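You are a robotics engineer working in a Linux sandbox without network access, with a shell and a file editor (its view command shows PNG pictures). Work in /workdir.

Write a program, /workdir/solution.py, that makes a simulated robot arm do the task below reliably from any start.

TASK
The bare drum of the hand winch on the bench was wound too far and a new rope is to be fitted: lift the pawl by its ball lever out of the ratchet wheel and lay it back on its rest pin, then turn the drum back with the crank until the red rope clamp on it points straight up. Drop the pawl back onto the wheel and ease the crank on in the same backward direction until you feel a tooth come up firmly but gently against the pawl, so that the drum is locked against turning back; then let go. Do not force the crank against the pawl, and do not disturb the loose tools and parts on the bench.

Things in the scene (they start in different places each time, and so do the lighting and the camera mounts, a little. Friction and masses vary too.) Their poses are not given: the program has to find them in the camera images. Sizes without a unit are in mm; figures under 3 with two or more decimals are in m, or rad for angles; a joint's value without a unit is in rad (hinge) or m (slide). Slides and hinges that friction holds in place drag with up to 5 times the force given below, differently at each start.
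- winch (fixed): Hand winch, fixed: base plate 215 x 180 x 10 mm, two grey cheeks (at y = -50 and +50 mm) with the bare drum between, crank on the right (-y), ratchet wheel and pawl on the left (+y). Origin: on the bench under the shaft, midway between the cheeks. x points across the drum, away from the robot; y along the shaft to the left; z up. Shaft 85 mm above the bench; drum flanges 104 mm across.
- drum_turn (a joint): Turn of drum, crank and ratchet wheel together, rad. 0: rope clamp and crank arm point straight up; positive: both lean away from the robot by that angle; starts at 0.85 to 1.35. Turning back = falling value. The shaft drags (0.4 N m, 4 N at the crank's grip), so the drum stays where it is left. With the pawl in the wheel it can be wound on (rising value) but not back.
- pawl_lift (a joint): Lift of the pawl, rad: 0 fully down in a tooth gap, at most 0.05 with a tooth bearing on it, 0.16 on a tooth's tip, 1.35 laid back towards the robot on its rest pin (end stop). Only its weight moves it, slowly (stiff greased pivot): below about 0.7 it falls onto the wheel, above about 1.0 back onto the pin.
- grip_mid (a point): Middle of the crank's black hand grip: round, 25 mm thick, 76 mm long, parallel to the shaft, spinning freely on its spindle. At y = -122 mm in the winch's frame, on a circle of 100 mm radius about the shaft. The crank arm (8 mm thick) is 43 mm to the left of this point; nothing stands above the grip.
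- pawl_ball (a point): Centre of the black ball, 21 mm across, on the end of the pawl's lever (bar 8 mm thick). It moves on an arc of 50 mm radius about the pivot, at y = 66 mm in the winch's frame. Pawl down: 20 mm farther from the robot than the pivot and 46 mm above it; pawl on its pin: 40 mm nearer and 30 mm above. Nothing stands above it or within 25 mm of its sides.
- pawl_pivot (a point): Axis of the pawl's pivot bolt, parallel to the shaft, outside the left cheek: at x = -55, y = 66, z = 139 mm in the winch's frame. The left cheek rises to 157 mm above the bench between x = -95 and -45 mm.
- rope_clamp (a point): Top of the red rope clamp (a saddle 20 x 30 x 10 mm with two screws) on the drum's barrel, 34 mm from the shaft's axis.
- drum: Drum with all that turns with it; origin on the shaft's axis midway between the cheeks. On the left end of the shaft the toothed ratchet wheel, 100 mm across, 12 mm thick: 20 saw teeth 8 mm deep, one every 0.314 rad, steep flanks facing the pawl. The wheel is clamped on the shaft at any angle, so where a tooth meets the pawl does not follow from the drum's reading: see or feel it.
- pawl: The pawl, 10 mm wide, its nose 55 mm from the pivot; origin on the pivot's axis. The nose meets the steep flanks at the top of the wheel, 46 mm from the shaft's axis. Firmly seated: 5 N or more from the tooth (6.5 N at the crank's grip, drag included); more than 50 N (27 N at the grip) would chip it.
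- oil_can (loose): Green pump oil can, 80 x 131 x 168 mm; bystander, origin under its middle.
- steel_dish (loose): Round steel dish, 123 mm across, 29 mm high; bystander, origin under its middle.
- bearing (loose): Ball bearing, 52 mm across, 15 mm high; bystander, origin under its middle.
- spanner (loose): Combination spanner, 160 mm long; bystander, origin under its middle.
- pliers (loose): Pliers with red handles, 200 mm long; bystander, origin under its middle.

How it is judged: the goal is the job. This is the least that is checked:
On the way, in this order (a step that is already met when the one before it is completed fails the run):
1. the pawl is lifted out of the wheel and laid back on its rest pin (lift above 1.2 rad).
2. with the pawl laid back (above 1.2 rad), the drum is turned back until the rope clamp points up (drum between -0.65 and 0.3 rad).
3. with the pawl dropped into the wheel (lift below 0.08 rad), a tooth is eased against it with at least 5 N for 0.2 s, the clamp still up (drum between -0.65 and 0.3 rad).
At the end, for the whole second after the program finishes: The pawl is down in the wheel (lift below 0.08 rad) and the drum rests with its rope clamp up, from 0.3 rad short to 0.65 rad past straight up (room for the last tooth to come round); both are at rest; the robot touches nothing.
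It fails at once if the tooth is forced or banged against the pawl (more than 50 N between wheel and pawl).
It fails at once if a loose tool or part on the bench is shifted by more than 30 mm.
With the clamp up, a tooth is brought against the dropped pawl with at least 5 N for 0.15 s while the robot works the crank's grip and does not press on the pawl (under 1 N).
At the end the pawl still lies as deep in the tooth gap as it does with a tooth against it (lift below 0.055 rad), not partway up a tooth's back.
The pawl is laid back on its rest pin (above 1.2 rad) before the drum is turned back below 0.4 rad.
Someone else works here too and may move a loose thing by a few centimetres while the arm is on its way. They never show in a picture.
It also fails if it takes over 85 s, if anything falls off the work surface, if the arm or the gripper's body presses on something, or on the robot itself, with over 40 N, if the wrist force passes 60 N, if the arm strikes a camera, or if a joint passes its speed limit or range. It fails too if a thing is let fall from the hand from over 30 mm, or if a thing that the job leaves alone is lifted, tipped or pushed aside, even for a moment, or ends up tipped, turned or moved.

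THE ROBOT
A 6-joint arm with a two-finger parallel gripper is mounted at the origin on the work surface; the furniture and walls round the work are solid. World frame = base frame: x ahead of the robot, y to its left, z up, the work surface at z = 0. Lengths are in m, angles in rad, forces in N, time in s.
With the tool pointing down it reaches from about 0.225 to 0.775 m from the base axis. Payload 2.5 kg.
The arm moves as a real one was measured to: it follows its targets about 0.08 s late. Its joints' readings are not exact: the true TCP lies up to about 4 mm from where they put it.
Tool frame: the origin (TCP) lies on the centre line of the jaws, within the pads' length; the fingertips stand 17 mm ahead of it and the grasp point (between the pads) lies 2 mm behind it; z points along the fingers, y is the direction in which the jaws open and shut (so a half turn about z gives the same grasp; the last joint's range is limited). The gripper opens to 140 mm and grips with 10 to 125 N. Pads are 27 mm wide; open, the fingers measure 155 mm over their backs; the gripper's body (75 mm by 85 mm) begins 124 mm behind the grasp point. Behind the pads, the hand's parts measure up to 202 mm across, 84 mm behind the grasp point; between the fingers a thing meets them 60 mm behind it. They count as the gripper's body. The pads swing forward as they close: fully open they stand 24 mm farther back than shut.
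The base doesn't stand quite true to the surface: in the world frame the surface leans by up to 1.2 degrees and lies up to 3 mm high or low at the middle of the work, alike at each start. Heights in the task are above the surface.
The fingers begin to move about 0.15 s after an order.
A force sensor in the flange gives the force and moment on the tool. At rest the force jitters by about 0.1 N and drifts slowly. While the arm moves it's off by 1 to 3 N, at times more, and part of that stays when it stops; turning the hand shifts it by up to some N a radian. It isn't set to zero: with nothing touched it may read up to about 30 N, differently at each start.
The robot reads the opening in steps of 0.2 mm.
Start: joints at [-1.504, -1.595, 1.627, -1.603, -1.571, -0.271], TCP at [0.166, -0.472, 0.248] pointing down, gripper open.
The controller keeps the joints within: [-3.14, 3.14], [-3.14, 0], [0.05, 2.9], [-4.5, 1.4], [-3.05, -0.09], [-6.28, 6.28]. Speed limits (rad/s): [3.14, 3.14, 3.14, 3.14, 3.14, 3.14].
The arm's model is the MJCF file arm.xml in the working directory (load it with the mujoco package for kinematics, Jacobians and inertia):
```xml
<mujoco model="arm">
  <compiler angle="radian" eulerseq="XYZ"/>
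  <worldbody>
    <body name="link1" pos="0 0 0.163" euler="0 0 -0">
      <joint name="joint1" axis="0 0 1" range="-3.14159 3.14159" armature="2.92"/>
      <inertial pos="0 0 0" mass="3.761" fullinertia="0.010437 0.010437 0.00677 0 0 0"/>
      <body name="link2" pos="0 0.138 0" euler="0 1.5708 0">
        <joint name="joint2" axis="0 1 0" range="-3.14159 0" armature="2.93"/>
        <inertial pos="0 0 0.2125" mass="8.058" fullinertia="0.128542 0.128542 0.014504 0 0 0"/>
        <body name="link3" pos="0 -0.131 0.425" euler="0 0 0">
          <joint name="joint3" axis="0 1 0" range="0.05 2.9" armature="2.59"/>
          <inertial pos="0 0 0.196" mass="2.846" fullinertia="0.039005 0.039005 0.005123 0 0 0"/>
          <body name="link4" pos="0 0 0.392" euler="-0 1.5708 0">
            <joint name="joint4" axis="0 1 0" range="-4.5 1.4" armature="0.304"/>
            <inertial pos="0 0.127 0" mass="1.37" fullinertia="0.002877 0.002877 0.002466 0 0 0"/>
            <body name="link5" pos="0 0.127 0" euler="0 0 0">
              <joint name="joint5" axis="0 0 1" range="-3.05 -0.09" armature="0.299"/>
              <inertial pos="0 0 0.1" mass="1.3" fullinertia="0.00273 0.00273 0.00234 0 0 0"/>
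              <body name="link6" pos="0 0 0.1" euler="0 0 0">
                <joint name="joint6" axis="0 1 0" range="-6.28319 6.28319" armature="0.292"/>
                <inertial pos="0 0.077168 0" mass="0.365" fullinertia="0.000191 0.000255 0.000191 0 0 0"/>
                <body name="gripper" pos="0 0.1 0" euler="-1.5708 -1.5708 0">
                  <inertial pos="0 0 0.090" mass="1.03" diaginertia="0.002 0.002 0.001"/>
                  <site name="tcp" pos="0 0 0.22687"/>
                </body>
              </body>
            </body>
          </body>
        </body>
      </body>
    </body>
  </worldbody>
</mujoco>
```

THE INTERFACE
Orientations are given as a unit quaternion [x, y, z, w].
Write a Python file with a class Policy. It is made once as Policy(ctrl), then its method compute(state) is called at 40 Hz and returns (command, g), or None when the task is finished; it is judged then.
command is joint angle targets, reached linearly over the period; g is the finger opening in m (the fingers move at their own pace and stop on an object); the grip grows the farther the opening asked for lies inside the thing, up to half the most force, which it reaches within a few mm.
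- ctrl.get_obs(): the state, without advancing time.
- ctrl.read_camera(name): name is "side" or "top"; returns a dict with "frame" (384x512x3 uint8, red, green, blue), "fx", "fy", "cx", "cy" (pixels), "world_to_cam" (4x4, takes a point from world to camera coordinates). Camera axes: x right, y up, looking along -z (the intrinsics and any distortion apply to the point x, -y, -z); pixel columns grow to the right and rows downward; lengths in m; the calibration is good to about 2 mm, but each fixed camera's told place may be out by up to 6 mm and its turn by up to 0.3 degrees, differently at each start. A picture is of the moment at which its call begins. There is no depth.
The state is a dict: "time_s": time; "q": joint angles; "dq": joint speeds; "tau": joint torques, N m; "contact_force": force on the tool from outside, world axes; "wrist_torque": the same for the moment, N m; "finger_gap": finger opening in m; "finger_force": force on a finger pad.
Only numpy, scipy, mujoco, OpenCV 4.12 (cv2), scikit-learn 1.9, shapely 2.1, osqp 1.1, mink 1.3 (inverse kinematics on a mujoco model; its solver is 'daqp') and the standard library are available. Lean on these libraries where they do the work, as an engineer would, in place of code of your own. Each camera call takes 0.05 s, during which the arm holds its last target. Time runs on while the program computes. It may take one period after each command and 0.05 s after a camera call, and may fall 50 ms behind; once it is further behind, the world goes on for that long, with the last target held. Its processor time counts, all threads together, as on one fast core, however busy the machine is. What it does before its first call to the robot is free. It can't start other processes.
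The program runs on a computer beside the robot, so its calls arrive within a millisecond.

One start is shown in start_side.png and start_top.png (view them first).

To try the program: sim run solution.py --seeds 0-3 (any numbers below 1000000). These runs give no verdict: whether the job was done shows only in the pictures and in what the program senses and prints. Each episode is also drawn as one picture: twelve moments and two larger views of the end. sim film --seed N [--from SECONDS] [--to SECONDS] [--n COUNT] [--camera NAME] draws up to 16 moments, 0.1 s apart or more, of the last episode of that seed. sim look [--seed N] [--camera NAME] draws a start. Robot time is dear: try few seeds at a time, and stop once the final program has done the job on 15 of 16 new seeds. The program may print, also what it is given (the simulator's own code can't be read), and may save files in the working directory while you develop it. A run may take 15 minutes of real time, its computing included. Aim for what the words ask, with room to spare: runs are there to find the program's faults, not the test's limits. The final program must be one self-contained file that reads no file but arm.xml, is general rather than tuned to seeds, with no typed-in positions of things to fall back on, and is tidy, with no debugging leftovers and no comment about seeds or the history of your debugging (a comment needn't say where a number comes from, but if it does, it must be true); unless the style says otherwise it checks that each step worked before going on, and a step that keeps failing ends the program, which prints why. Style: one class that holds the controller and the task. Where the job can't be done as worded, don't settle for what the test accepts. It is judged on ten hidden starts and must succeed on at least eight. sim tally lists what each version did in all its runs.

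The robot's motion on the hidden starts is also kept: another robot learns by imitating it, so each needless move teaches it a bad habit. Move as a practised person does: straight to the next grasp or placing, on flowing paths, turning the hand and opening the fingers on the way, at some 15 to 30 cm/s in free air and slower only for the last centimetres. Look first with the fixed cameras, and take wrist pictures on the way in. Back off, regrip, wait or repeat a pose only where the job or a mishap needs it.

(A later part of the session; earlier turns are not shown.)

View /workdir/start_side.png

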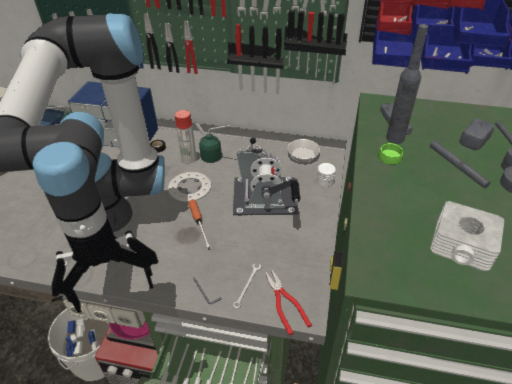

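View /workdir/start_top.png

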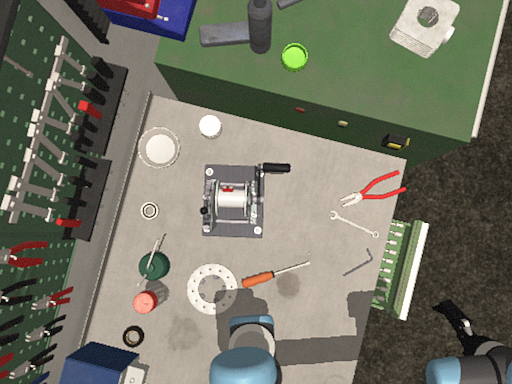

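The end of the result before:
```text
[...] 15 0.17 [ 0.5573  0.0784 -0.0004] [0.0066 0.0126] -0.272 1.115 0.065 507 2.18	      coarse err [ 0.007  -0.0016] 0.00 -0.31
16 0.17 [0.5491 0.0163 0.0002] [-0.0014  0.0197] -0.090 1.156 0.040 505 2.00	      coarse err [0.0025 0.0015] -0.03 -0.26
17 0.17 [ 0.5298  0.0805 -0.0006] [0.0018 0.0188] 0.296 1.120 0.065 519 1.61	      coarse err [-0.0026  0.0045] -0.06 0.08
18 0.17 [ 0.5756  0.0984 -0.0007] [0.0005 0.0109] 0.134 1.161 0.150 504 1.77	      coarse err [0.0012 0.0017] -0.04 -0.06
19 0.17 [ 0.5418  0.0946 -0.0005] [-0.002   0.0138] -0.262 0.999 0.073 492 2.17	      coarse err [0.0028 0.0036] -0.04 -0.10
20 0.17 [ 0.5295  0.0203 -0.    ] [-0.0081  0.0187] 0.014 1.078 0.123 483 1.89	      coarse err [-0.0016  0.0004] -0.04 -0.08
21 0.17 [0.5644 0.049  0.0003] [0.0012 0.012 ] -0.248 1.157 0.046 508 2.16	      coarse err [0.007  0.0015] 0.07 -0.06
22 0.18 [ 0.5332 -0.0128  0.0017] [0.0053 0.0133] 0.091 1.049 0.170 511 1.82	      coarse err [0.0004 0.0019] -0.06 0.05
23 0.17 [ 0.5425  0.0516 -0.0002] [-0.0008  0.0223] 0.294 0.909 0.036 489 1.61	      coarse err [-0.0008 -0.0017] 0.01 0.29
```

```bash
cd /workdir; python - <<'E'
s=open('solution.py').read()
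a=s.index("        fit = np.append(self.spot_winch");b=s.index("        self.origin, self.axes = fit[:3]")
s=s[:a]+'''        trials = [self.refine(self.spot_winch(views[0], turn), views, (6, 5, 4, 3))
                  for turn in (0.92, 1.1, 1.28)]
        fit, _ = max(trials, key=lambda trial: trial[1])
        fit, matches = self.refine(fit, views, (4, 3, 2, 1.5, 1.5))
        self.match = matches, [t[1] for t in trials]
        if matches < MIN_EDGE_MATCHES:
            raise StepFailed("the winch's outlines do not match the pictures")
'''+s[b:]
a=s.index("    @staticmethod\n    def spot_winch");b=s.index("    @staticmethod\n    def outlines")
s=s[:a]+'''    def refine(self, fit, views, reaches):
        """Pull the outlines onto nearby edges. Returns the fit and how many edge points agree."""
        for reach in reaches:
            edges = [self.find_edges(view, self.outlines(fit, view), reach) for view in views]
            result = least_squares(self.misfit, fit, args=(views, edges), max_nfev=2)
            fit = result.x
        return fit, np.sum(abs(result.fun) < 1.0)

    @staticmethod
    def spot_winch(top, turn):
        """First guess: the red patch and heading that put dark and bright where the winch has them."""
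        rgb = top["frame"].astype(np.float32)
        red = (rgb[..., 0] > 1.7 * np.maximum(rgb[..., 1], rgb[..., 2])) & (rgb[..., 0] > 70)
        _, _, stats, centres = cv2.connectedComponentsWithStats(red.astype(np.uint8))
        ends = PLATE_SIZE / 2 * [[x, y, 1] for x in (-1, 1) for y in (-0.5, 0, 0.5)]
        grip = grip_at(turn) + np.outer(np.linspace(-0.027, 0.027, 5), Y)
        barrel = [on_drum(0.0, 0.024, y) for y in (-0.02, 0.0, 0.02)]
        dark = np.vstack([PLATE_CENTRE + 0.92 * ends, grip, ball_at(LIFT_ON_TIP / 2)])
        bright = np.vstack([PLATE_CENTRE + 1.08 * ends, grip + 0.022 * X, barrel])
        yaws = np.arange(-1.2, 1.2, 0.03)
        spins = Rotation.from_rotvec(np.outer(yaws, Z)).as_matrix()
        probes = np.vstack([dark, bright]) @ spins.transpose(0, 2, 1)
        best_contrast, best = 0.3, None
        for area, centre in zip(stats[1:, cv2.CC_STAT_AREA], centres[1:]):
            clamp = on_drum(turn - 0.2, 0.03, CLAMP_Y)      # its upper flank is what shows red
            patch = back_project(top, centre, clamp[2])
            if not (8 < area < 120 and 0.25 < np.hypot(*patch[:2]) < 0.78):
                continue
            origins = patch - spins @ clamp
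            level = np.log(brightness(top, project(top, origins[:, None] + probes)) + 10)
            contrast = level[:, len(dark):].mean(axis=1) - level[:, :len(dark)].mean(axis=1)
            k = contrast.argmax()
            if contrast[k] > best_contrast:
                best_contrast = contrast[k]
                best = np.r_[origins[k], 0, 0, yaws[k], turn, LIFT_ON_TIP / 2, np.zeros(6)]
        if best is None:
            raise StepFailed("the winch is not to be seen")
        return best

'''+s[b:]
s=s.replace("CLAMP_Y = 0.012\n","CLAMP_Y = 0.012\nMIN_EDGE_MATCHES = 410\n")
open('solution.py','w').write(s)
E
sed -i '$d' dev/vt.py; OMP_NUM_THREADS=1 python -m dev.vt && bash dev/run.sh 0 && python dev/show.py 0 2.5 40 4
```

```text
0 0.46 [ 0.5423  0.0735 -0.    ] [-0.0024  0.0153] -0.271 1.058 0.114 (np.int64(515), [np.int64(401), np.int64(406), np.int64(269)]) 2.18
1 0.37 [ 0.5691  0.083  -0.    ] [-0.0018  0.0122] -0.018 0.982 0.107 (np.int64(506), [np.int64(409), np.int64(400), np.int64(428)]) 1.93
2 0.32 [0.5328 0.0049 0.0014] [-0.0052  0.0169] -0.246 1.151 0.146 (np.int64(535), [np.int64(430), np.int64(433), np.int64(406)]) 2.15
3 0.33 [ 0.5178 -0.0089 -0.0001] [0.0029 0.022 ] 0.051 0.884 0.149 (np.int64(516), [np.int64(398), np.int64(398), np.int64(401)]) 1.86
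4 0.33 [ 0.5719  0.0314 -0.0007] [-0.0019  0.015 ] -0.254 1.164 0.088 (np.int64(509), [np.int64(416), np.int64(434), np.int64(418)]) 2.16
5 0.35 [ 0.5648  0.0738 -0.0001] [-0.0009  0.0177] -0.130 0.878 0.126 (np.int64(507), [np.int64(425), np.int64(414), np.int64(283)]) 2.04
6 0.33 [0.5508 0.0101 0.0008] [0.0004 0.0182] -0.075 1.334 0.080 (np.int64(514), [np.int64(414), np.int64(417), np.int64(424)]) 1.98
7 0.44 [0.5531 0.0868 0.0003] [0.0001 0.0111] -0.161 0.981 0.118 (np.int64(511), [np.int64(396), np.int64(412), np.int64(399)]) 2.07
8 0.45 [0.5168 0.0412 0.    ] [-0.0008  0.0177] -0.221 0.973 0.121 (np.int64(494), [np.int64(395), np.int64(410), np.int64(391)]) 2.13
9 0.50 [ 0.5615 -0.026   0.0005] [-0.0007  0.0139] -0.192 1.240 0.142 (np.int64(522), [np.int64(424), np.int64(428), np.int64(414)]) 2.10
10 0.46 [ 0.5759 -0.0053  0.0008] [-0.0048  0.0108] -0.212 1.129 0.015 (np.int64(525), [np.int64(434), np.int64(433), np.int64(443)]) 2.12
11 0.55 [0.5149 0.03   0.0009] [0.0027 0.017 ] -0.279 0.925 0.068 (np.int64(492), [np.int64(389), np.int64(395), np.int64(371)]) 2.19
12 0.55 [ 0.5359 -0.0051  0.0001] [-0.0002  0.0182] 0.096 1.221 0.138 (np.int64(530), [np.int64(409), np.int64(394), np.int64(393)]) 1.81
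13 0.55 [ 0.5779 -0.0224  0.0016] [0.0022 0.0178] 0.029 1.199 0.159 (np.int64(533), [np.int64(397), np.int64(411), np.int64(399)]) 1.88
14 0.55 [ 0.566   0.0145 -0.0006] [0.0013 0.0199] 0.220 1.162 0.145 (np.int64(532), [np.int64(437), np.int64(436), np.int64(439)]) 1.69
15 0.54 [ 0.5573  0.0784 -0.0005] [0.0068 0.0127] -0.272 1.115 0.066 (np.int64(507), [np.int64(437), np.int64(434), np.int64(429)]) 2.18
16 0.52 [0.5491 0.0164 0.0001] [-0.001   0.0201] -0.090 1.156 0.041 (np.int64(504), [np.int64(428), np.int64(441), np.int64(437)]) 2.00
17 0.37 [ 0.5298  0.0805 -0.0006] [0.0018 0.0188] 0.296 1.118 0.065 (np.int64(519), [np.int64(428), np.int64(435), np.int64(432)]) 1.61
18 0.34 [ 0.5756  0.0983 -0.0006] [0.0005 0.011 ] 0.134 1.160 0.150 (np.int64(503), [np.int64(394), np.int64(397), np.int64(408)]) 1.77
19 0.35 [ 0.5418  0.0947 -0.0006] [-0.0033  0.0135] -0.263 1.005 0.069 (np.int64(494), [np.int64(373), np.int64(390), np.int64(406)]) 2.17
20 0.41 [ 0.5295  0.0203 -0.    ] [-0.0083  0.0188] 0.014 1.078 0.122 (np.int64(485), [np.int64(408), np.int64(388), np.int64(389)]) 1.89
21 0.33 [0.5644 0.0489 0.0003] [0.0009 0.0118] -0.248 1.158 0.045 (np.int64(510), [np.int64(433), np.int64(426), np.int64(450)]) 2.16
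22 0.49 [ 0.5332 -0.0128  0.0017] [0.0048 0.0139] 0.091 1.051 0.169 (np.int64(512), [np.int64(397), np.int64(401), np.int64(409)]) 1.82
23 0.60 [ 0.5425  0.0516 -0.0002] [-0.0007  0.0226] 0.294 0.907 0.036 (np.int64(488), [np.int64(386), np.int64(404), np.int64(381)]) 1.61
seed 0: ran (27.78 s, 0.13 s of it while the program computed)
  peaks (forces smoothed over 0.04 s; joint_speed as a share of its limit): {'wrist_N': 15.86, 'joint_speed': 1.0}
  printed:
    Locked with the clamp at -0.25 rad.
    offset [ 0.3 -3.1  0. ] drag 7.0568315763307226 origin [0.5423 0.0736 0.    ] rpy [-0.014 -0.006 -0.271] turn0 1.06 lift0 0.12
seed 0 drawn, picture: /workdir/pics/film_27_0.png
1 run
2.51 travel     [-79.8 -90.4 262.0] [ -6.7 -27.4   0.1] F [ 0.0  0.0  0.0] g 57.2 64.7 ff 0.0 tu 1.056 li 0.12 ld 0.0
2.61 travel     [-73.0 -63.2 262.0] [ -6.7 -27.4   0.1] F [ 0.0  0.0  0.0] g 54.2 60.4 ff 0.0 tu 1.056 li 0.12 ld 0.0
2.71 travel     [-66.2 -36.1 262.0] [ -6.7 -27.4   0.1] F [ 0.0  0.0  0.0] g 52.1 56.5 ff 0.0 tu 1.056 li 0.12 ld 0.0
2.81 travel     [-59.3  -8.9 262.0] [ -6.7 -27.4   0.1] F [ 0.0  0.0  0.0] g 51.1 53.8 ff 0.0 tu 1.056 li 0.12 ld 0.0
2.91 travel     [-52.9  16.6 262.0] [ -6.3 -25.8   0.1] F [ 0.0  0.0  0.0] g 51.0 51.8 ff 0.0 tu 1.056 li 0.12 ld 0.0
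3.01 travel     [-48.1  35.7 262.0] [ -4.9 -19.8   0.0] F [ 0.0  0.0  0.0] g 51.0 51.0 ff 0.0 tu 1.056 li 0.12 ld 0.0
3.11 travel     [-44.9  48.7 258.5] [ -3.4 -13.6   3.3] F [ 0.0  0.0  0.0] g 51.0 51.0 ff 0.0 tu 1.056 li 0.12 ld 0.0
3.21 travel     [-42.5  58.2 246.6] [-2.3 -9.7 11.4] F [ 0.0  0.0  0.0] g 51.0 51.0 ff 0.0 tu 1.056 li 0.12 ld 0.0
3.31 travel     [-41.1  63.7 228.0] [-1.2 -5.7 18.2] F [ 0.8 -0.5 -0.5] g 51.0 51.0 ff 0.0 tu 1.056 li 0.12 ld 0.9
3.41 travel     [-40.7  65.4 213.7] [-0.5 -2.0 14.7] F [-1.1 -0.4 -1.5] g 51.0 51.0 ff 0.0 tu 1.056 li 0.12 ld 0.8
3.51 travel     [-40.5  65.8 205.9] [-0.3 -0.6  8.2] F [ 0.2  0.6 -2.8] g 51.0 51.0 ff 0.0 tu 1.056 li 0.12 ld 2.6
3.61 travel     [-40.5  66.0 200.0] [-0.2 -0.2  5.9] F [-0.5 -0.2 -2.6] g 51.0 51.0 ff 0.0 tu 1.056 li 0.12 ld 2.0
3.71 travel     [-40.5  66.0 196.5] [-0.1 -0.0  3.6] F [-0.1 -0.6 -1.5] g 51.0 51.0 ff 0.0 tu 1.056 li 0.12 ld 1.3
3.81 close_on   [-40.5  66.0 195.9] [-0.1 -0.0  0.8] F [ 0.0  0.0  0.0] g 50.0 51.0 ff 0.0 tu 1.056 li 0.12 ld 0.0
3.91 close_on   [-40.5  66.0 195.9] [-0.1 -0.0 -0.0] F [ 0.0  0.0  0.0] g 46.0 51.0 ff 0.0 tu 1.056 li 0.12 ld 0.0
4.01 close_on   [-40.5  66.0 195.9] [ 0.0 -0.0 -0.0] F [-0.2  0.4 -0.1] g 42.0 49.3 ff 0.0 tu 1.056 li 0.12 ld 0.0
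4.11 close_on   [-40.5  66.0 195.9] [-0.0 -0.0 -0.0] F [-0.3  0.4 -0.0] g 38.0 45.2 ff 0.0 tu 1.056 li 0.12 ld -0.1
4.21 close_on   [-40.5  66.0 195.9] [-0.0  0.0 -0.0] F [-0.3  0.1 -0.1] g 34.0 41.2 ff 0.0 tu 1.056 li 0.12 ld -0.0
4.31 close_on   [-40.5  66.0 195.9] [ 0.0 -0.0 -0.0] F [-0.2  0.2 -0.5] g 30.0 37.2 ff 0.0 tu 1.056 li 0.12 ld 0.3
4.41 close_on   [-40.5  66.0 195.9] [ 0.0  0.0  0.0] F [-0.1  0.4  0.1] g 26.0 33.2 ff 0.0 tu 1.056 li 0.12 ld -0.1
4.51 close_on   [-40.5  66.0 195.9] [ 0.0 -0.0 -0.0] F [-0.2  0.1 -0.2] g 22.0 29.1 ff 0.0 tu 1.056 li 0.12 ld 0.1
4.61 close_on   [-40.5  65.9 195.9] [ 0.0 -0.3  0.0] F [-1.2 -5.4  2.0] g 20.0 25.3 ff 2.7 tu 1.056 li 0.12 ld -2.3
4.71 close_on   [-40.5  65.2 195.9] [ 0.2 -0.8  0.1] F [ -2.2 -13.9   5.3] g 20.0 21.4 ff 6.9 tu 1.056 li 0.12 ld -5.7
4.81 close_on   [-40.5  64.4 195.9] [ 0.2 -0.8  0.1] F [ -2.3 -11.8   3.9] g 20.0 20.3 ff 5.9 tu 1.056 li 0.12 ld -4.5
4.91 close_on   [-40.5  63.9 195.9] [ 0.2 -0.6  0.1] F [-1.1 -7.6  2.5] g 20.0 20.1 ff 5.0 tu 1.056 li 0.12 ld -2.8
5.01 close_on   [-40.5  63.6 195.9] [ 0.1 -0.5  0.1] F [-1.1 -5.3  2.0] g 20.0 20.1 ff 4.8 tu 1.056 li 0.12 ld -2.2
5.11 close_on   [-40.5  63.4 195.9] [ 0.1 -0.4  0.1] F [-1.0 -4.1  2.1] g 20.0 20.1 ff 4.7 tu 1.056 li 0.12 ld -2.3
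5.21 close_on   [-40.5  63.2 195.9] [ 0.1 -0.3  0.1] F [-0.8 -3.1  1.5] g 20.0 20.1 ff 4.6 tu 1.056 li 0.12 ld -1.7
5.31 close_on   [-40.5  63.2 195.9] [ 0.1 -0.3  0.1] F [-0.6 -2.5  1.3] g 20.0 20.1 ff 4.6 tu 1.056 li 0.12 ld -1.5
5.41 close_on   [-40.5  63.1 195.9] [ 0.1 -0.2  0.1] F [-0.7 -1.9  1.5] g 20.0 20.1 ff 4.6 tu 1.056 li 0.12 ld -1.7
5.51 close_on   [-40.5  63.1 195.9] [ 0.1 -0.2  0.1] F [-0.6 -1.9  1.5] g 20.0 20.1 ff 4.6 tu 1.056 li 0.12 ld -1.6
5.61 swing_pawl [-41.2  63.1 196.0] [ 0.8 -0.2 -0.1] F [-0.3 -1.6  1.6] g 20.0 20.1 ff 4.6 tu 1.056 li 0.13 ld -1.5
5.71 swing_pawl [-43.9  63.1 196.8] [ 2.8 -0.2 -0.6] F [ 2.2 -1.5  0.4] g 20.0 20.1 ff 4.5 tu 1.056 li 0.19 ld 0.8
5.81 swing_pawl [-48.5  63.1 197.6] [ 4.7 -0.2 -0.7] F [ 2.0 -0.3 -0.2] g 20.0 20.1 ff 4.5 tu 1.056 li 0.28 ld 1.2
5.91 swing_pawl [-54.6  63.1 198.0] [ 6.2 -0.2 -0.4] F [ 2.4 -1.3 -0.4] g 20.0 20.1 ff 4.5 tu 1.056 li 0.40 ld 1.5
6.01 swing_pawl [-61.6  63.1 197.6] [ 7.3 -0.2  0.5] F [ 2.1 -0.3 -0.2] g 20.0 20.1 ff 4.5 tu 1.056 li 0.54 ld 1.2
6.11 swing_pawl [-69.0  63.1 196.0] [ 7.7 -0.2  1.6] F [ 2.0 -1.0  0.4] g 20.0 20.1 ff 4.5 tu 1.056 li 0.69 ld 0.7
6.21 swing_pawl [-76.2  63.0 193.3] [ 7.5 -0.2  2.8] F [ 1.6 -2.1  0.8] g 20.0 20.1 ff 4.5 tu 1.056 li 0.85 ld 0.1
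6.31 swing_pawl [-82.6  63.0 189.7] [ 6.8 -0.2  3.7] F [ 0.4 -2.0  1.2] g 20.0 20.1 ff 4.6 tu 1.056 li 1.00 ld -0.9
6.41 swing_pawl [-87.9  63.0 185.7] [ 5.6 -0.2  4.2] F [ 0.4 -1.7  1.3] g 20.0 20.1 ff 4.6 tu 1.056 li 1.13 ld -1.0
6.51 swing_pawl [-91.8  63.0 181.9] [ 4.2 -0.2  4.0] F [-1.0 -2.3  1.0] g 20.0 20.1 ff 4.6 tu 1.056 li 1.24 ld -1.4
6.61 swing_pawl [-94.2  62.9 179.0] [ 2.7 -0.1  3.1] F [-0.4 -1.3  0.3] g 20.0 20.1 ff 4.6 tu 1.056 li 1.31 ld -0.5
6.71 swing_pawl [-95.3  62.9 177.6] [ 1.2 -0.2  1.6] F [ 0.0 -0.7 -0.0] g 20.0 20.1 ff 4.5 tu 1.056 li 1.35 ld 0.0
6.81 release    [-95.4  62.9 177.5] [ 0.1 -0.2  0.2] F [-0.3 -1.3 -0.8] g 50.1 20.1 ff 4.5 tu 1.056 li 1.35 ld 0.5
6.91 release    [-95.4  62.9 177.5] [-0.0 -0.2 -0.0] F [-1.0 -0.9 -0.1] g 50.1 20.1 ff 4.5 tu 1.056 li 1.35 ld -0.4
7.01 release    [-95.4  62.9 177.5] [ 0.0 -0.0  0.0] F [-0.3  0.1 -0.3] g 50.1 42.5 ff 0.0 tu 1.056 li 1.35 ld 0.1
7.11 release    [-95.4  62.9 177.5] [ 0.0  0.0  0.0] F [-0.7  0.4 -0.6] g 50.1 50.1 ff 0.0 tu 1.056 li 1.35 ld 0.2
7.21 travel     [-95.4  62.9 178.6] [-0.0  0.0 -1.1] F [ 0.0  0.0  0.0] g 50.1 50.1 ff 0.0 tu 1.056 li 1.35 ld 0.0
7.31 travel     [-95.3  62.9 184.4] [-0.1 -0.0 -5.6] F [ 0.0  0.0  0.0] g 50.1 50.1 ff 0.0 tu 1.056 li 1.35 ld 0.0
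7.41 travel     [-95.0  62.6 198.2] [ -0.5   0.2 -13.5] F [ 0.0  0.0  0.0] g 50.1 50.1 ff 0.0 tu 1.056 li 1.35 ld 0.0
7.51 travel     [-93.6  61.1 219.9] [ -1.6   1.3 -21.4] F [ 0.0  0.0  0.0] g 50.1 50.1 ff 0.0 tu 1.056 li 1.35 ld 0.0
7.61 travel     [-89.6  57.0 242.8] [ -3.8   3.9 -23.0] F [ 0.0  0.0  0.0] g 50.2 50.1 ff 0.0 tu 1.056 li 1.35 ld 0.0
7.71 travel     [-83.4  50.5 257.1] [ -5.9   6.4 -14.8] F [ 0.0  0.0  0.0] g 50.3 50.1 ff 0.0 tu 1.056 li 1.35 ld 0.0
7.81 travel     [-75.2  42.1 262.0] [-7.8  8.5 -5.4] F [ 0.0  0.0  0.0] g 50.5 50.2 ff 0.0 tu 1.056 li 1.35 ld 0.0
7.91 travel     [-63.2  29.8 262.0] [-11.5  12.2  -0.3] F [ 0.0  0.0  0.0] g 50.7 50.4 ff 0.0 tu 1.056 li 1.35 ld 0.0
8.01 travel     [-46.1  12.2 262.0] [-16.7  17.4   0.1] F [ 0.0  0.0  0.0] g 51.1 50.6 ff 0.0 tu 1.056 li 1.35 ld 0.0
8.11 travel     [-26.7  -7.8 262.0] [-19.3  20.1   0.1] F [ 0.0  0.0  0.0] g 51.6 50.7 ff 0.0 tu 1.056 li 1.35 ld 0.0
8.21 travel     [ -7.2 -27.9 262.0] [-19.6  20.4   0.1] F [ 0.0  0.0  0.0] g 52.3 51.2 ff 0.0 tu 1.056 li 1.35 ld 0.0
8.31 travel     [ 12.3 -48.0 262.0] [-19.6  20.3   0.1] F [ 0.0  0.0  0.0] g 52.9 51.8 ff 0.0 tu 1.056 li 1.35 ld 0.0
8.41 travel     [ 31.8 -68.0 262.0] [-19.5  20.3   0.1] F [ 0.0  0.0  0.0] g 53.5 52.3 ff 0.0 tu 1.056 li 1.35 ld 0.0
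8.51 travel     [ 49.7 -86.5 262.0] [-18.0  18.7   0.1] F [ 0.0  0.0  0.0] g 54.0 53.0 ff 0.0 tu 1.056 li 1.35 ld 0.0
8.61 travel     [ 62.6 -99.8 262.0] [-13.3  13.8  -0.0] F [ 0.0  0.0  0.0] g 54.3 53.6 ff 0.0 tu 1.056 li 1.35 ld 0.0
8.71 travel     [  70.9 -108.3  260.1] [-8.7  8.9  1.8] F [ 0.0  0.0  0.0] g 54.5 54.1 ff 0.0 tu 1.056 li 1.35 ld 0.0
8.81 travel     [  77.2 -114.8  249.3] [-6.3  6.6 10.2] F [ 0.0  0.0  0.0] g 54.7 54.4 ff 0.0 tu 1.056 li 1.35 ld 0.0
8.91 travel     [  82.0 -119.8  228.7] [-4.6  5.0 20.2] F [ 0.0  0.0  0.0] g 54.9 54.6 ff 0.0 tu 1.056 li 1.35 ld 0.0
9.01 travel     [  85.0 -122.8  201.8] [-2.7  3.1 26.7] F [ 0.0  0.0  0.0] g 55.0 54.7 ff 0.0 tu 1.056 li 1.35 ld 0.0
9.11 travel     [  86.3 -124.2  176.9] [-1.3  1.5 25.3] F [ 0.0  0.0  0.0] g 55.0 54.9 ff 0.0 tu 1.056 li 1.35 ld 0.0
9.21 travel     [  86.8 -124.7  159.2] [-0.6  0.5 18.1] F [-1.2 -1.0 -2.3] g 55.0 55.1 ff 0.0 tu 1.056 li 1.35 ld 1.4
9.31 travel     [  86.9 -124.8  149.3] [-0.4  0.2 10.4] F [-0.5 -0.5 -1.7] g 55.0 55.1 ff 0.0 tu 1.056 li 1.35 ld 1.2
9.41 travel     [  87.0 -124.9  143.0] [-0.3  0.1  6.4] F [-1.2  0.1  0.1] g 55.0 55.1 ff 0.0 tu 1.056 li 1.35 ld -0.7
9.51 travel     [  87.0 -124.9  138.2] [-0.1  0.0  4.8] F [-0.6  0.5 -0.9] g 55.0 55.1 ff 0.0 tu 1.056 li 1.35 ld 0.5
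9.61 travel     [  87.0 -124.9  135.3] [-0.1  0.0  3.0] F [ 0.1  0.1  0.2] g 55.0 55.1 ff 0.0 tu 1.056 li 1.35 ld -0.1
9.71 travel     [  87.0 -124.9  134.3] [-0.1  0.0  1.1] F [-0.6  0.1 -0.9] g 55.0 55.1 ff 0.0 tu 1.056 li 1.35 ld 0.5
9.81 close_on   [  87.0 -124.9  134.3] [-0.1 -0.0  0.0] F [ 0.0  0.0  0.0] g 51.0 55.1 ff 0.0 tu 1.056 li 1.35 ld 0.0
9.91 close_on   [  87.0 -124.9  134.3] [-0.0  0.0 -0.0] F [-0.2 -0.0  0.3] g 47.0 54.1 ff 0.0 tu 1.056 li 1.35 ld -0.4
10.01 close_on   [  87.0 -124.9  134.3] [-0.0 -0.0 -0.0] F [-0.1  0.0  0.5] g 43.0 50.2 ff 0.0 tu 1.056 li 1.35 ld -0.5
10.11 close_on   [  87.0 -124.9  134.3] [ 0.0 -0.0  0.0] F [-0.5  0.1  0.5] g 39.0 46.2 ff 0.0 tu 1.056 li 1.35 ld -0.7
10.21 close_on   [  87.0 -124.9  134.3] [-0.0 -0.0 -0.0] F [-0.1  0.2  0.2] g 35.0 42.2 ff 0.0 tu 1.056 li 1.35 ld -0.2
10.31 close_on   [  87.0 -124.9  134.3] [ 0.0 -0.0 -0.0] F [-0.1 -0.1  0.1] g 31.0 38.2 ff 0.0 tu 1.056 li 1.35 ld -0.1
10.41 close_on   [  87.0 -124.9  134.3] [ 0.0 -0.0  0.0] F [-0.3  0.0  0.4] g 27.0 34.1 ff 0.0 tu 1.056 li 1.35 ld -0.5
10.51 close_on   [  87.0 -124.9  134.3] [ 0.0 -0.0  0.0] F [-0.1  0.3  0.5] g 23.0 30.3 ff 0.0 tu 1.056 li 1.35 ld -0.5
10.61 close_on   [  87.0 -124.9  134.3] [-0.0  0.0 -0.0] F [-0.2 -0.1  0.2] g 21.0 26.2 ff 0.1 tu 1.056 li 1.35 ld -0.3
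10.71 close_on   [  87.0 -124.9  134.3] [ 0.1 -0.0  0.2] F [-1.1  0.1  3.4] g 21.0 23.7 ff 41.9 tu 1.056 li 1.35 ld -3.5
10.81 close_on   [  87.0 -124.9  134.3] [ 0.1 -0.0  0.3] F [-1.1  0.2  3.8] g 21.0 23.0 ff 54.0 tu 1.056 li 1.35 ld -3.9
10.91 close_on   [  87.0 -124.9  134.3] [ 0.1 -0.0  0.3] F [-0.7  0.3  3.7] g 21.0 23.0 ff 54.0 tu 1.056 li 1.35 ld -3.6
11.01 close_on   [  87.0 -124.9  134.3] [ 0.1 -0.0  0.3] F [-1.0  0.2  3.7] g 21.0 23.0 ff 54.0 tu 1.056 li 1.35 ld -3.7
11.11 close_on   [  87.0 -124.9  134.3] [ 0.1 -0.0  0.3] F [-1.3  0.2  3.7] g 21.0 23.0 ff 54.0 tu 1.056 li 1.35 ld -3.9
11.21 close_on   [  87.0 -124.9  134.3] [ 0.1 -0.0  0.3] F [-1.1  0.2  3.6] g 21.0 23.0 ff 54.0 tu 1.056 li 1.35 ld -3.7
11.31 close_on   [  87.0 -124.9  134.3] [ 0.1 -0.0  0.3] F [-1.2  0.2  3.5] g 21.0 23.0 ff 54.0 tu 1.056 li 1.35 ld -3.6
11.41 close_on   [  87.0 -124.9  134.3] [ 0.1 -0.0  0.3] F [-0.9 -0.1  3.7] g 21.0 23.0 ff 54.0 tu 1.056 li 1.35 ld -3.7
11.51 turn_clamp [  86.9 -124.9  134.5] [ 0.3 -0.0  0.0] F [-1.0  0.1  3.6] g 21.0 23.0 ff 54.0 tu 1.053 li 1.35 ld -3.6
11.61 turn_clamp [  85.7 -124.9  136.5] [ 1.2 -0.0 -1.8] F [ 4.3  0.1 -5.8] g 21.0 23.0 ff 53.4 tu 1.030 li 1.35 ld 7.2
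11.71 turn_clamp [  83.4 -124.9  140.2] [ 2.5 -0.0 -3.8] F [ 6.3  0.5 -5.8] g 21.0 23.0 ff 53.5 tu 0.986 li 1.35 ld 8.3
11.81 turn_clamp [  80.0 -124.9  145.1] [ 3.7 -0.0 -5.1] F [ 6.1  0.6 -6.3] g 21.0 23.0 ff 53.5 tu 0.926 li 1.35 ld 8.7
11.91 turn_clamp [  75.3 -124.9  150.9] [ 5.0 -0.0 -6.0] F [ 7.0  0.9 -5.5] g 21.0 23.0 ff 53.5 tu 0.852 li 1.35 ld 8.8
12.01 turn_clamp [  69.5 -124.9  157.0] [ 6.2 -0.0 -6.3] F [ 6.6  0.0 -6.6] g 21.0 23.0 ff 53.6 tu 0.767 li 1.35 ld 9.3
12.11 turn_clamp [  62.5 -124.9  163.1] [ 7.4 -0.0 -6.3] F [ 7.1  0.9 -4.9] g 21.0 23.0 ff 53.6 tu 0.675 li 1.35 ld 8.6
< truncated lines 129-146 >
...0 tu 0.000 li 1.35 ld 0.0
14.01 travel     [  -7.6 -109.8  257.2] [  4.3  -8.0 -14.5] F [ 0.0  0.0  0.0] g 52.9 53.0 ff 0.0 tu 0.000 li 1.35 ld 0.0
14.11 travel     [-13.1 -99.0 262.0] [  5.8 -10.7  -5.3] F [ 0.0  0.0  0.0] g 52.8 53.0 ff 0.0 tu 0.000 li 1.35 ld 0.0
14.21 travel     [-21.1 -83.2 262.0] [  8.1 -15.5  -0.3] F [ 0.0  0.0  0.0] g 52.6 52.8 ff 0.0 tu 0.000 li 1.35 ld 0.0
14.31 travel     [-32.4 -60.9 262.0] [ 11.2 -21.9  -0.1] F [ 0.0  0.0  0.0] g 52.3 52.8 ff 0.0 tu 0.000 li 1.35 ld 0.0
14.41 travel     [-45.1 -36.0 262.0] [ 12.7 -24.8  -0.0] F [ 0.0  0.0  0.0] g 52.0 52.6 ff 0.0 tu 0.000 li 1.35 ld 0.0
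14.51 travel     [-57.8 -11.0 262.0] [ 12.9 -25.1   0.1] F [ 0.0  0.0  0.0] g 51.7 52.3 ff 0.0 tu 0.000 li 1.35 ld 0.0
14.61 travel     [-69.9  12.8 262.0] [ 12.3 -24.0   0.0] F [ 0.0  0.0  0.0] g 51.4 52.0 ff 0.0 tu 0.000 li 1.35 ld 0.0
14.71 travel     [-79.2  31.2 262.0] [  9.6 -18.8   0.1] F [ 0.0  0.0  0.0] g 51.2 51.7 ff 0.0 tu 0.000 li 1.35 ld 0.0
14.81 travel     [-85.4  43.4 260.3] [  6.5 -12.7   1.8] F [ 0.0  0.0  0.0] g 51.1 51.4 ff 0.0 tu 0.000 li 1.35 ld 0.0
14.91 travel     [-90.0  52.4 250.4] [ 4.9 -9.2  9.4] F [ 0.0  0.0  0.0] g 51.1 51.2 ff 0.0 tu 0.000 li 1.35 ld 0.0
15.01 travel     [-93.3  58.9 231.1] [ 3.7 -6.5 19.0] F [ 0.0  0.0  0.0] g 51.0 51.0 ff 0.0 tu 0.000 li 1.35 ld 0.0
15.11 travel     [-94.8  61.9 209.7] [ 1.9 -3.1 21.4] F [ 0.5 -0.5  0.3] g 51.0 51.0 ff 0.0 tu 0.000 li 1.35 ld 0.5
15.21 travel     [-95.2  62.7 195.5] [ 0.5 -1.0 14.8] F [ 0.9 -1.7 -1.6] g 51.0 51.0 ff 0.0 tu 0.000 li 1.35 ld 0.9
15.31 travel     [-95.3  63.0 187.8] [-0.1 -0.3  8.1] F [ 0.8 -1.6 -2.3] g 51.0 51.0 ff 0.0 tu 0.000 li 1.35 ld 0.8
15.41 travel     [-95.4  63.1 182.0] [-0.1 -0.1  5.8] F [ 1.4 -1.9 -0.6] g 51.0 51.0 ff 0.0 tu 0.000 li 1.35 ld 1.4
15.51 travel     [-95.4  63.1 178.4] [-0.0 -0.0  3.7] F [ 1.4 -1.7 -1.2] g 51.0 51.0 ff 0.0 tu 0.000 li 1.35 ld 1.4
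15.61 travel     [-95.4  63.1 177.5] [-0.0 -0.0  1.2] F [ 1.8 -1.4 -1.1] g 51.0 51.0 ff 0.0 tu 0.000 li 1.35 ld 1.8
15.71 close_on   [-95.4  63.1 177.5] [-0.1 -0.0  0.0] F [ 0.0  0.0  0.0] g 47.0 51.0 ff 0.0 tu 0.000 li 1.35 ld 0.0
15.81 close_on   [-95.4  63.1 177.5] [-0.0  0.0 -0.0] F [-0.2 -0.5  0.0] g 43.0 50.2 ff 0.0 tu 0.000 li 1.35 ld -0.2
15.91 close_on   [-95.4  63.1 177.5] [-0.0 -0.0 -0.0] F [-0.6  0.2 -0.1] g 39.0 46.2 ff 0.0 tu 0.000 li 1.35 ld -0.6
16.01 close_on   [-95.4  63.1 177.5] [ 0.0  0.0 -0.0] F [-0.3  0.0 -0.0] g 35.0 42.2 ff 0.0 tu 0.000 li 1.35 ld -0.3
16.11 close_on   [-95.4  63.1 177.5] [-0.0 -0.0  0.0] F [-0.4 -0.3 -0.3] g 31.0 38.2 ff 0.0 tu 0.000 li 1.35 ld -0.4
16.21 close_on   [-95.4  63.1 177.5] [ 0.0 -0.0  0.0] F [-0.6 -0.2 -0.1] g 27.0 34.1 ff 0.0 tu 0.000 li 1.35 ld -0.6
16.31 close_on   [-95.4  63.1 177.5] [-0.0  0.0 -0.0] F [-0.3 -0.5  0.0] g 23.0 30.3 ff 0.0 tu 0.000 li 1.35 ld -0.3
16.41 close_on   [-95.4  63.1 177.5] [ 0.0 -0.0 -0.0] F [-0.5 -0.2  0.1] g 20.0 26.2 ff 0.0 tu 0.000 li 1.35 ld -0.5
16.51 close_on   [-95.4  63.1 177.5] [-0.0  0.0  0.0] F [-0.5 -0.1 -0.1] g 20.0 22.2 ff 0.0 tu 0.000 li 1.35 ld -0.5
16.61 close_on   [-95.4  63.0 177.5] [ 0.0 -0.2  0.0] F [-0.9 -2.3  1.0] g 20.0 20.1 ff 4.5 tu 0.000 li 1.35 ld -0.9
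16.71 close_on   [-95.4  63.0 177.5] [ 0.0 -0.2  0.0] F [-0.7 -1.9  1.2] g 20.0 20.1 ff 4.5 tu 0.000 li 1.35 ld -0.7
16.81 close_on   [-95.4  62.9 177.5] [ 0.0 -0.2  0.0] F [-1.3 -1.7  0.8] g 20.0 20.1 ff 4.5 tu 0.000 li 1.35 ld -1.3
16.91 close_on   [-95.4  62.9 177.5] [ 0.0 -0.2  0.0] F [-0.6 -1.8  1.0] g 20.0 20.1 ff 4.5 tu 0.000 li 1.35 ld -0.6
17.01 close_on   [-95.4  62.9 177.5] [ 0.0 -0.2  0.0] F [-0.7 -1.7  0.8] g 20.0 20.1 ff 4.5 tu 0.000 li 1.35 ld -0.7
17.11 close_on   [-95.4  62.9 177.5] [ 0.0 -0.2  0.0] F [-0.9 -1.6  1.0] g 20.0 20.1 ff 4.5 tu 0.000 li 1.35 ld -0.9
17.21 close_on   [-95.4  62.9 177.5] [ 0.0 -0.2  0.0] F [-0.6 -1.5  0.7] g 20.0 20.1 ff 4.5 tu 0.000 li 1.35 ld -0.6
17.31 close_on   [-95.4  62.9 177.5] [ 0.0 -0.2  0.0] F [-1.0 -1.6  0.6] g 20.0 20.1 ff 4.5 tu 0.000 li 1.35 ld -1.0
17.41 swing_pawl [-95.2  62.9 177.7] [-0.2 -0.2 -0.2] F [-0.5 -1.4  0.6] g 20.0 20.1 ff 4.5 tu 0.000 li 1.34 ld -0.5
17.51 swing_pawl [-93.8  62.9 179.5] [-1.4 -0.2 -1.8] F [-1.0 -2.1 -1.4] g 20.0 20.1 ff 4.5 tu 0.000 li 1.30 ld -1.0
17.61 swing_pawl [-91.1  62.8 182.6] [-2.8 -0.2 -3.1] F [-2.2 -1.0 -2.0] g 20.0 20.1 ff 4.5 tu 0.000 li 1.22 ld -2.2
17.71 swing_pawl [-87.0  62.8 186.4] [-4.2 -0.1 -3.9] F [-3.0 -1.7 -1.6] g 20.0 20.1 ff 4.5 tu 0.000 li 1.11 ld -3.0
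17.81 swing_pawl [-81.7  62.8 190.3] [-5.5 -0.1 -4.1] F [-2.5 -1.7 -1.3] g 20.0 20.1 ff 4.5 tu 0.000 li 0.97 ld -2.5
17.91 swing_pawl [-75.4  62.8 193.7] [-6.5 -0.1 -3.6] F [-2.4 -1.3 -1.5] g 20.0 20.1 ff 4.5 tu 0.000 li 0.83 ld -2.4
18.01 swing_pawl [-68.4  62.8 196.2] [-7.1 -0.1 -2.7] F [-2.7 -1.4 -0.7] g 20.0 20.1 ff 4.5 tu 0.000 li 0.68 ld -2.7
18.11 swing_pawl [-61.3  62.8 197.6] [-7.2 -0.1 -1.6] F [-2.6 -1.6 -0.5] g 20.0 20.1 ff 4.5 tu 0.000 li 0.54 ld -2.6
18.21 swing_pawl [-54.7  62.8 198.0] [-6.7 -0.0 -0.5] F [-3.2 -2.1 -0.4] g 20.0 20.1 ff 4.5 tu 0.000 li 0.40 ld -3.2
18.31 swing_pawl [-49.2  62.8 197.7] [-5.7 -0.0  0.3] F [-1.6 -1.9  0.6] g 20.0 20.1 ff 4.5 tu 0.000 li 0.29 ld -1.6
18.41 swing_pawl [-45.1  62.8 197.0] [-4.2 -0.0  0.6] F [-1.4 -1.1  1.0] g 20.0 20.1 ff 4.5 tu 0.000 li 0.21 ld -1.4
18.51 swing_pawl [-42.9  62.8 196.5] [-2.3 -0.0  0.6] F [-1.1 -0.8  0.9] g 20.0 20.1 ff 4.5 tu 0.000 li 0.17 ld -1.1
18.61 release    [-42.6  62.8 196.4] [-0.4 -0.0  0.2] F [-0.7 -0.9  0.5] g 50.1 20.1 ff 4.5 tu 0.000 li 0.16 ld -0.7
18.71 release    [-42.6  62.8 196.4] [ 0.1 -0.0  0.0] F [-0.8 -0.5  0.4] g 50.1 20.1 ff 4.5 tu 0.000 li 0.16 ld -0.8
18.81 release    [-42.6  62.8 196.4] [ 0.0 -0.0 -0.0] F [-1.1 -0.4 -0.1] g 50.1 36.2 ff 0.0 tu 0.000 li 0.16 ld -1.1
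18.91 release    [-42.6  62.8 196.4] [-0.0  0.0 -0.0] F [-1.0 -0.5 -0.3] g 50.1 50.1 ff 0.0 tu 0.000 li 0.16 ld -1.0
19.01 travel     [-42.6  62.8 196.9] [ 0.0  0.0 -0.5] F [ 0.0  0.0  0.0] g 50.1 50.1 ff 0.0 tu 0.000 li 0.16 ld 0.0
19.11 travel     [-42.6  62.7 201.1] [-0.1  0.0 -4.1] F [ 0.0  0.0  0.0] g 50.1 50.1 ff 0.0 tu 0.000 li 0.16 ld 0.0
19.21 travel     [-42.5  62.2 213.0] [ -0.3   0.4 -11.5] F [ 0.0  0.0  0.0] g 50.1 50.1 ff 0.0 tu 0.000 li 0.16 ld 0.0
19.31 travel     [-41.9  59.6 232.3] [ -0.8   2.4 -19.1] F [ 0.0  0.0  0.0] g 50.1 50.1 ff 0.0 tu 0.000 li 0.16 ld 0.0
19.41 travel     [-40.4  52.7 250.7] [ -1.6   6.6 -18.7] F [ 0.0  0.0  0.0] g 50.3 50.1 ff 0.0 tu 0.000 li 0.16 ld 0.0
19.51 travel     [-38.0  42.3 260.2] [ -2.1  10.3 -10.1] F [ 0.0  0.0  0.0] g 50.5 50.2 ff 0.0 tu 0.000 li 0.16 ld 0.0
19.61 travel     [-34.7  27.9 262.0] [-3.0 14.3 -2.2] F [ 0.0  0.0  0.0] g 50.8 50.4 ff 0.0 tu 0.000 li 0.16 ld 0.0
19.71 travel     [-29.9   6.7 262.0] [-4.6 20.9 -0.0] F [ 0.0  0.0  0.0] g 51.4 50.6 ff 0.0 tu 0.000 li 0.16 ld 0.0
19.81 travel     [-23.9 -19.9 262.0] [-5.9 26.3  0.0] F [ 0.0  0.0  0.0] g 52.3 50.9 ff 0.0 tu 0.000 li 0.16 ld 0.0
19.91 travel     [-17.7 -47.2 262.0] [-6.1 27.5  0.0] F [ 0.0  0.0  0.0] g 53.2 51.5 ff 0.0 tu 0.000 li 0.16 ld 0.0
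20.01 travel     [-11.8 -73.0 262.0] [-5.8 26.0  0.0] F [ 0.0  0.0  0.0] g 53.9 52.5 ff 0.0 tu 0.000 li 0.16 ld 0.0
20.11 travel     [ -7.4 -92.4 262.0] [-4.4 20.0  0.0] F [ 0.0  0.0  0.0] g 54.4 53.3 ff 0.0 tu 0.000 li 0.16 ld 0.0
20.21 travel     [  -4.5 -105.5  259.5] [-3.0 13.6  2.5] F [ 0.0  0.0  0.0] g 54.7 54.1 ff 0.0 tu 0.000 li 0.16 ld 0.0
20.31 travel     [  -2.2 -115.2  248.5] [-2.0 10.0 10.5] F [ 0.0  0.0  0.0] g 54.9 54.4 ff 0.0 tu 0.000 li 0.16 ld 0.0
20.41 travel     [  -0.8 -121.6  229.0] [-1.2  6.6 19.1] F [ 0.0  0.0  0.0] g 55.0 54.7 ff 0.0 tu 0.000 li 0.16 ld 0.0
20.51 travel     [  -0.2 -124.1  210.9] [-0.4  2.7 18.3] F [-0.1 -0.8 -2.0] g 55.0 54.9 ff 0.0 tu 0.000 li 0.16 ld -0.1
20.61 travel     [  -0.1 -124.8  200.4] [-0.3  0.8 11.1] F [ 1.2  0.1 -3.1] g 55.0 55.1 ff 0.0 tu 0.000 li 0.16 ld 1.2
20.71 travel     [  -0.0 -125.0  194.0] [-0.2  0.2  6.6] F [ 0.5  0.4 -2.9] g 55.0 55.1 ff 0.0 tu 0.000 li 0.16 ld 0.5
20.81 travel     [  -0.0 -125.1  188.5] [-0.1  0.1  5.5] F [-0.5 -0.6 -1.3] g 55.0 55.1 ff 0.0 tu 0.000 li 0.16 ld -0.5
20.91 travel     [  -0.0 -125.1  185.5] [-0.1  0.0  3.1] F [ 0.2 -0.1 -2.6] g 55.0 55.1 ff 0.0 tu 0.000 li 0.16 ld 0.2
21.01 close_on   [  -0.0 -125.1  185.0] [-0.1 -0.0  0.6] F [ 0.0  0.0  0.0] g 54.0 55.1 ff 0.0 tu 0.000 li 0.16 ld 0.0
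21.11 close_on   [  -0.0 -125.1  185.0] [-0.0 -0.0 -0.0] F [ 0.0  0.0  0.0] g 50.0 55.1 ff 0.0 tu 0.000 li 0.16 ld 0.0
21.21 close_on   [  -0.0 -125.1  185.0] [-0.0 -0.0 -0.0] F [-0.2  0.1  0.0] g 46.0 53.1 ff 0.0 tu 0.000 li 0.16 ld -0.2
21.31 close_on   [  -0.0 -125.1  185.0] [-0.0  0.0  0.0] F [-0.2  0.0 -0.1] g 42.0 49.3 ff 0.0 tu 0.000 li 0.16 ld -0.2
21.41 close_on   [  -0.0 -125.1  185.0] [ 0.0 -0.0 -0.0] F [-0.5  0.5  0.6] g 38.0 45.2 ff 0.0 tu 0.000 li 0.16 ld -0.5
21.51 close_on   [  -0.0 -125.1  185.0] [ 0.0  0.0  0.0] F [-0.3  0.3  0.2] g 34.0 41.2 ff 0.0 tu 0.000 li 0.16 ld -0.3
21.61 close_on   [  -0.0 -125.1  185.0] [ 0.0 -0.0  0.0] F [-0.2  0.2  0.0] g 30.0 37.2 ff 0.0 tu 0.000 li 0.16 ld -0.2
21.71 close_on   [  -0.0 -125.1  185.0] [-0.0 -0.0 -0.0] F [-0.1  0.3  0.0] g 26.0 33.2 ff 0.0 tu 0.000 li 0.16 ld -0.1
21.81 close_on   [  -0.0 -125.1  185.0] [ 0.0 -0.0  0.0] F [-0.2  0.2  0.1] g 22.0 29.1 ff 0.0 tu 0.000 li 0.16 ld -0.2
21.91 close_on   [   0.2 -125.1  185.0] [ 0.5 -0.0  0.3] F [ 4.7  0.0 -0.0] g 21.0 25.4 ff 8.5 tu 0.000 li 0.16 ld 4.7
22.01 close_on   [   0.3 -125.1  185.0] [ 0.5 -0.0  0.5] F [ 1.7  0.4  5.5] g 21.0 23.0 ff 53.1 tu 0.000 li 0.16 ld 1.7
22.11 close_on   [   0.3 -125.1  185.0] [ 0.5 -0.0  0.5] F [ 1.7  0.3  4.9] g 21.0 23.0 ff 54.0 tu 0.000 li 0.16 ld 1.7
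22.21 close_on   [   0.3 -125.1  185.0] [ 0.5 -0.0  0.5] F [ 1.8  0.2  4.9] g 21.0 23.0 ff 54.0 tu 0.000 li 0.16 ld 1.8
22.31 close_on   [   0.3 -125.1  185.0] [ 0.5 -0.0  0.5] F [ 1.4  0.2  4.9] g 21.0 23.0 ff 54.0 tu 0.000 li 0.16 ld 1.4
22.41 close_on   [   0.3 -125.1  185.0] [ 0.5 -0.0  0.5] F [ 1.7  0.4  5.1] g 21.0 23.0 ff 54.0 tu 0.000 li 0.16 ld 1.7
22.51 close_on   [   0.3 -125.1  185.0] [ 0.5 -0.0  0.5] F [ 1.3  0.5  5.2] g 21.0 23.0 ff 54.0 tu 0.000 li 0.16 ld 1.3
22.61 close_on   [   0.3 -125.1  185.0] [ 0.5 -0.0  0.5] F [ 1.1  0.3  5.1] g 21.0 23.0 ff 54.0 tu 0.000 li 0.16 ld 1.1
22.71 close_on   [   0.3 -125.1  185.0] [ 0.5 -0.0  0.5] F [ 1.7  0.5  5.2] g 21.0 23.0 ff 54.0 tu 0.000 li 0.16 ld 1.7
22.81 seat_tooth [  -0.6 -125.1  185.2] [ 1.3 -0.0  0.4] F [ 2.0  0.2  4.6] g 21.0 23.0 ff 54.0 tu -0.009 li 0.16 ld 2.0
22.91 seat_tooth [  -1.7 -125.1  185.2] [ 2.0 -0.0  0.4] F [ 6.7  0.7  0.3] g 21.0 23.0 ff 53.7 tu -0.021 li 0.16 ld 6.7
23.01 seat_tooth [  -2.9 -125.1  185.2] [ 2.0 -0.0  0.5] F [ 6.6  0.3  0.7] g 21.0 23.0 ff 53.8 tu -0.033 li 0.16 ld 6.6
23.11 seat_tooth [  -4.1 -125.1  185.1] [ 2.1 -0.0  0.5] F [ 7.0 -0.0  0.5] g 21.0 23.0 ff 53.8 tu -0.045 li 0.16 ld 7.0
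23.21 seat_tooth [  -5.3 -125.1  185.0] [ 2.1 -0.0  0.5] F [ 6.6  0.7  0.5] g 21.0 23.0 ff 53.8 tu -0.057 li 0.16 ld 6.7
23.31 seat_tooth [  -6.5 -125.1  185.0] [ 2.1 -0.0  0.6] F [ 6.8  0.8  0.6] g 21.0 23.0 ff 53.8 tu -0.069 li 0.16 ld 6.8
23.41 seat_tooth [  -7.7 -125.1  184.9] [ 2.1 -0.0  0.6] F [ 6.9  0.4  0.9] g 21.0 23.0 ff 53.8 tu -0.081 li 0.16 ld 6.9
23.51 seat_tooth [  -8.9 -125.1  184.8] [ 2.1 -0.1  0.6] F [ 6.9  0.8  1.2] g 21.0 23.0 ff 53.8 tu -0.093 li 0.16 ld 7.0
23.61 seat_tooth [ -10.0 -125.1  184.7] [ 2.0 -0.1  0.6] F [ 7.2  0.1  0.8] g 21.0 23.0 ff 53.8 tu -0.104 li 0.16 ld 7.3
23.71 seat_tooth [ -11.2 -125.1  184.5] [ 2.1 -0.1  0.7] F [ 6.6 -0.2  1.5] g 21.0 23.0 ff 53.9 tu -0.116 li 0.16 ld 6.7
23.81 seat_tooth [ -12.4 -125.1  184.4] [ 2.1 -0.1  0.7] F [ 7.1  0.4  1.5] g 21.0 23.0 ff 53.9 tu -0.128 li 0.16 ld 7.2
23.91 seat_tooth [ -13.5 -125.1  184.2] [ 2.1 -0.1  0.7] F [ 7.3  0.2  1.6] g 21.0 23.0 ff 53.9 tu -0.139 li 0.16 ld 7.5
24.01 seat_tooth [ -14.7 -125.1  184.1] [ 2.1 -0.1  0.8] F [ 6.5  0.1  1.9] g 21.0 23.0 ff 53.9 tu -0.151 li 0.16 ld 6.7
24.11 seat_tooth [ -15.8 -125.1  183.9] [ 2.1 -0.1  0.8] F [ 7.1  0.7  2.2] g 21.0 23.0 ff 53.9 tu -0.163 li 0.16 ld 7.4
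24.21 seat_tooth [ -17.0 -125.1  183.7] [ 2.1 -0.1  0.8] F [ 7.1  0.3  2.4] g 21.0 23.0 ff 53.9 tu -0.174 li 0.16 ld 7.4
24.31 seat_tooth [ -18.1 -125.1  183.5] [ 2.0 -0.1  0.8] F [ 7.0 -0.2  2.6] g 21.0 23.0 ff 54.0 tu -0.185 li 0.16 ld 7.4
24.41 seat_tooth [ -19.2 -125.1  183.3] [ 2.1 -0.1  0.8] F [ 6.7  0.1  3.3] g 21.0 23.0 ff 54.0 tu -0.197 li 0.16 ld 7.2
24.51 seat_tooth [ -20.4 -125.1  183.1] [ 2.1 -0.1  0.9] F [ 6.4 -0.1  3.2] g 21.0 23.0 ff 54.0 tu -0.209 li 0.16 ld 6.9
24.61 seat_tooth [ -21.5 -125.1  182.8] [ 2.1 -0.1  0.9] F [ 6.9  1.0  3.4] g 21.0 23.0 ff 54.0 tu -0.220 li 0.16 ld 7.4
24.71 seat_tooth [ -22.7 -125.1  182.6] [ 2.1 -0.1  0.9] F [ 6.0  0.2  3.0] g 21.0 23.0 ff 54.0 tu -0.232 li 0.16 ld 6.5
24.81 seat_tooth [ -23.7 -125.1  182.3] [ 2.2 -0.1  1.0] F [ 9.3  0.7  2.0] g 21.0 23.0 ff 54.0 tu -0.243 li 0.16 ld 9.5
24.91 seat_tooth [ -24.1 -125.1  182.2] [ 2.0 -0.0  1.0] F [ 13.9   0.9   0.5] g 21.0 23.0 ff 53.9 tu -0.246 li 0.16 ld 13.6
25.01 seat_tooth [ -24.1 -125.1  182.1] [ 1.9 -0.1  1.1] F [ 15.1   0.9   1.4] g 21.0 23.0 ff 54.0 tu -0.247 li 0.16 ld 15.0
25.11 seat_tooth [ -24.0 -125.1  182.1] [ 1.9 -0.1  1.1] F [ 14.9   0.9   1.9] g 21.0 23.0 ff 54.1 tu -0.247 li 0.16 ld 14.9
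25.21 seat_tooth [ -24.1 -125.1  182.1] [ 1.9 -0.1  1.1] F [ 14.7   1.2   2.8] g 21.0 23.0 ff 54.1 tu -0.247 li 0.16 ld 15.0
25.31 seat_tooth [ -24.1 -125.1  182.1] [ 1.9 -0.1  1.1] F [ 15.0   1.0   2.8] g 21.0 23.0 ff 54.1 tu -0.247 li 0.16 ld 15.2
25.41 release    [ -24.1 -125.1  182.1] [ 1.9 -0.1  1.1] F [ 14.7   1.3   2.3] g 53.0 23.0 ff 54.1 tu -0.247 li 0.16 ld 14.8
25.51 release    [ -24.1 -125.1  182.1] [ 1.9 -0.1  1.1] F [ 15.0   0.9   2.6] g 53.0 23.0 ff 54.1 tu -0.247 li 0.16 ld 15.1
25.61 release    [ -24.1 -125.1  182.1] [ 0.3 -0.0  0.2] F [ 0.6  0.2 -0.8] g 53.0 39.1 ff 0.0 tu -0.247 li 0.16 ld 0.4
25.71 release    [ -24.1 -125.1  182.1] [ 0.0 -0.0 -0.0] F [ 0.1  0.1 -0.2] g 53.0 53.0 ff 0.0 tu -0.247 li 0.16 ld 0.0
25.81 travel     [ -24.1 -125.1  182.3] [ 0.0  0.0 -0.3] F [ 0.0  0.0  0.0] g 53.0 53.0 ff 0.0 tu -0.247 li 0.16 ld 0.0
25.91 travel     [ -24.1 -125.1  186.6] [-0.1  0.0 -4.1] F [ 0.0  0.0  0.0] g 53.0 53.0 ff 0.0 tu -0.247 li 0.16 ld 0.0
26.01 travel     [ -24.1 -125.1  198.6] [ -0.2   0.1 -11.6] F [ 0.0  0.0  0.0] g 53.0 53.0 ff 0.0 tu -0.247 li 0.16 ld 0.0
26.11 travel     [ -24.1 -125.1  218.0] [ -0.2   0.0 -19.1] F [ 1.4  0.1 -0.2] g 53.0 53.0 ff 0.0 tu -0.247 li 0.16 ld 1.3
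26.21 travel     [ -24.1 -125.1  236.9] [ -0.0   0.0 -19.1] F [ 0.4  0.0 -0.9] g 53.0 53.0 ff 0.0 tu -0.247 li 0.16 ld 0.1
26.31 travel     [ -24.1 -125.1  248.2] [  0.2  -0.0 -11.9] F [ 0.7  0.5  0.9] g 53.0 53.0 ff 0.0 tu -0.247 li 0.16 ld 0.9
26.41 travel     [ -24.1 -125.1  251.9] [ 0.3 -0.0 -4.1] F [ 0.7  0.3  1.2] g 53.0 53.0 ff 0.0 tu -0.247 li 0.16 ld 1.0
```

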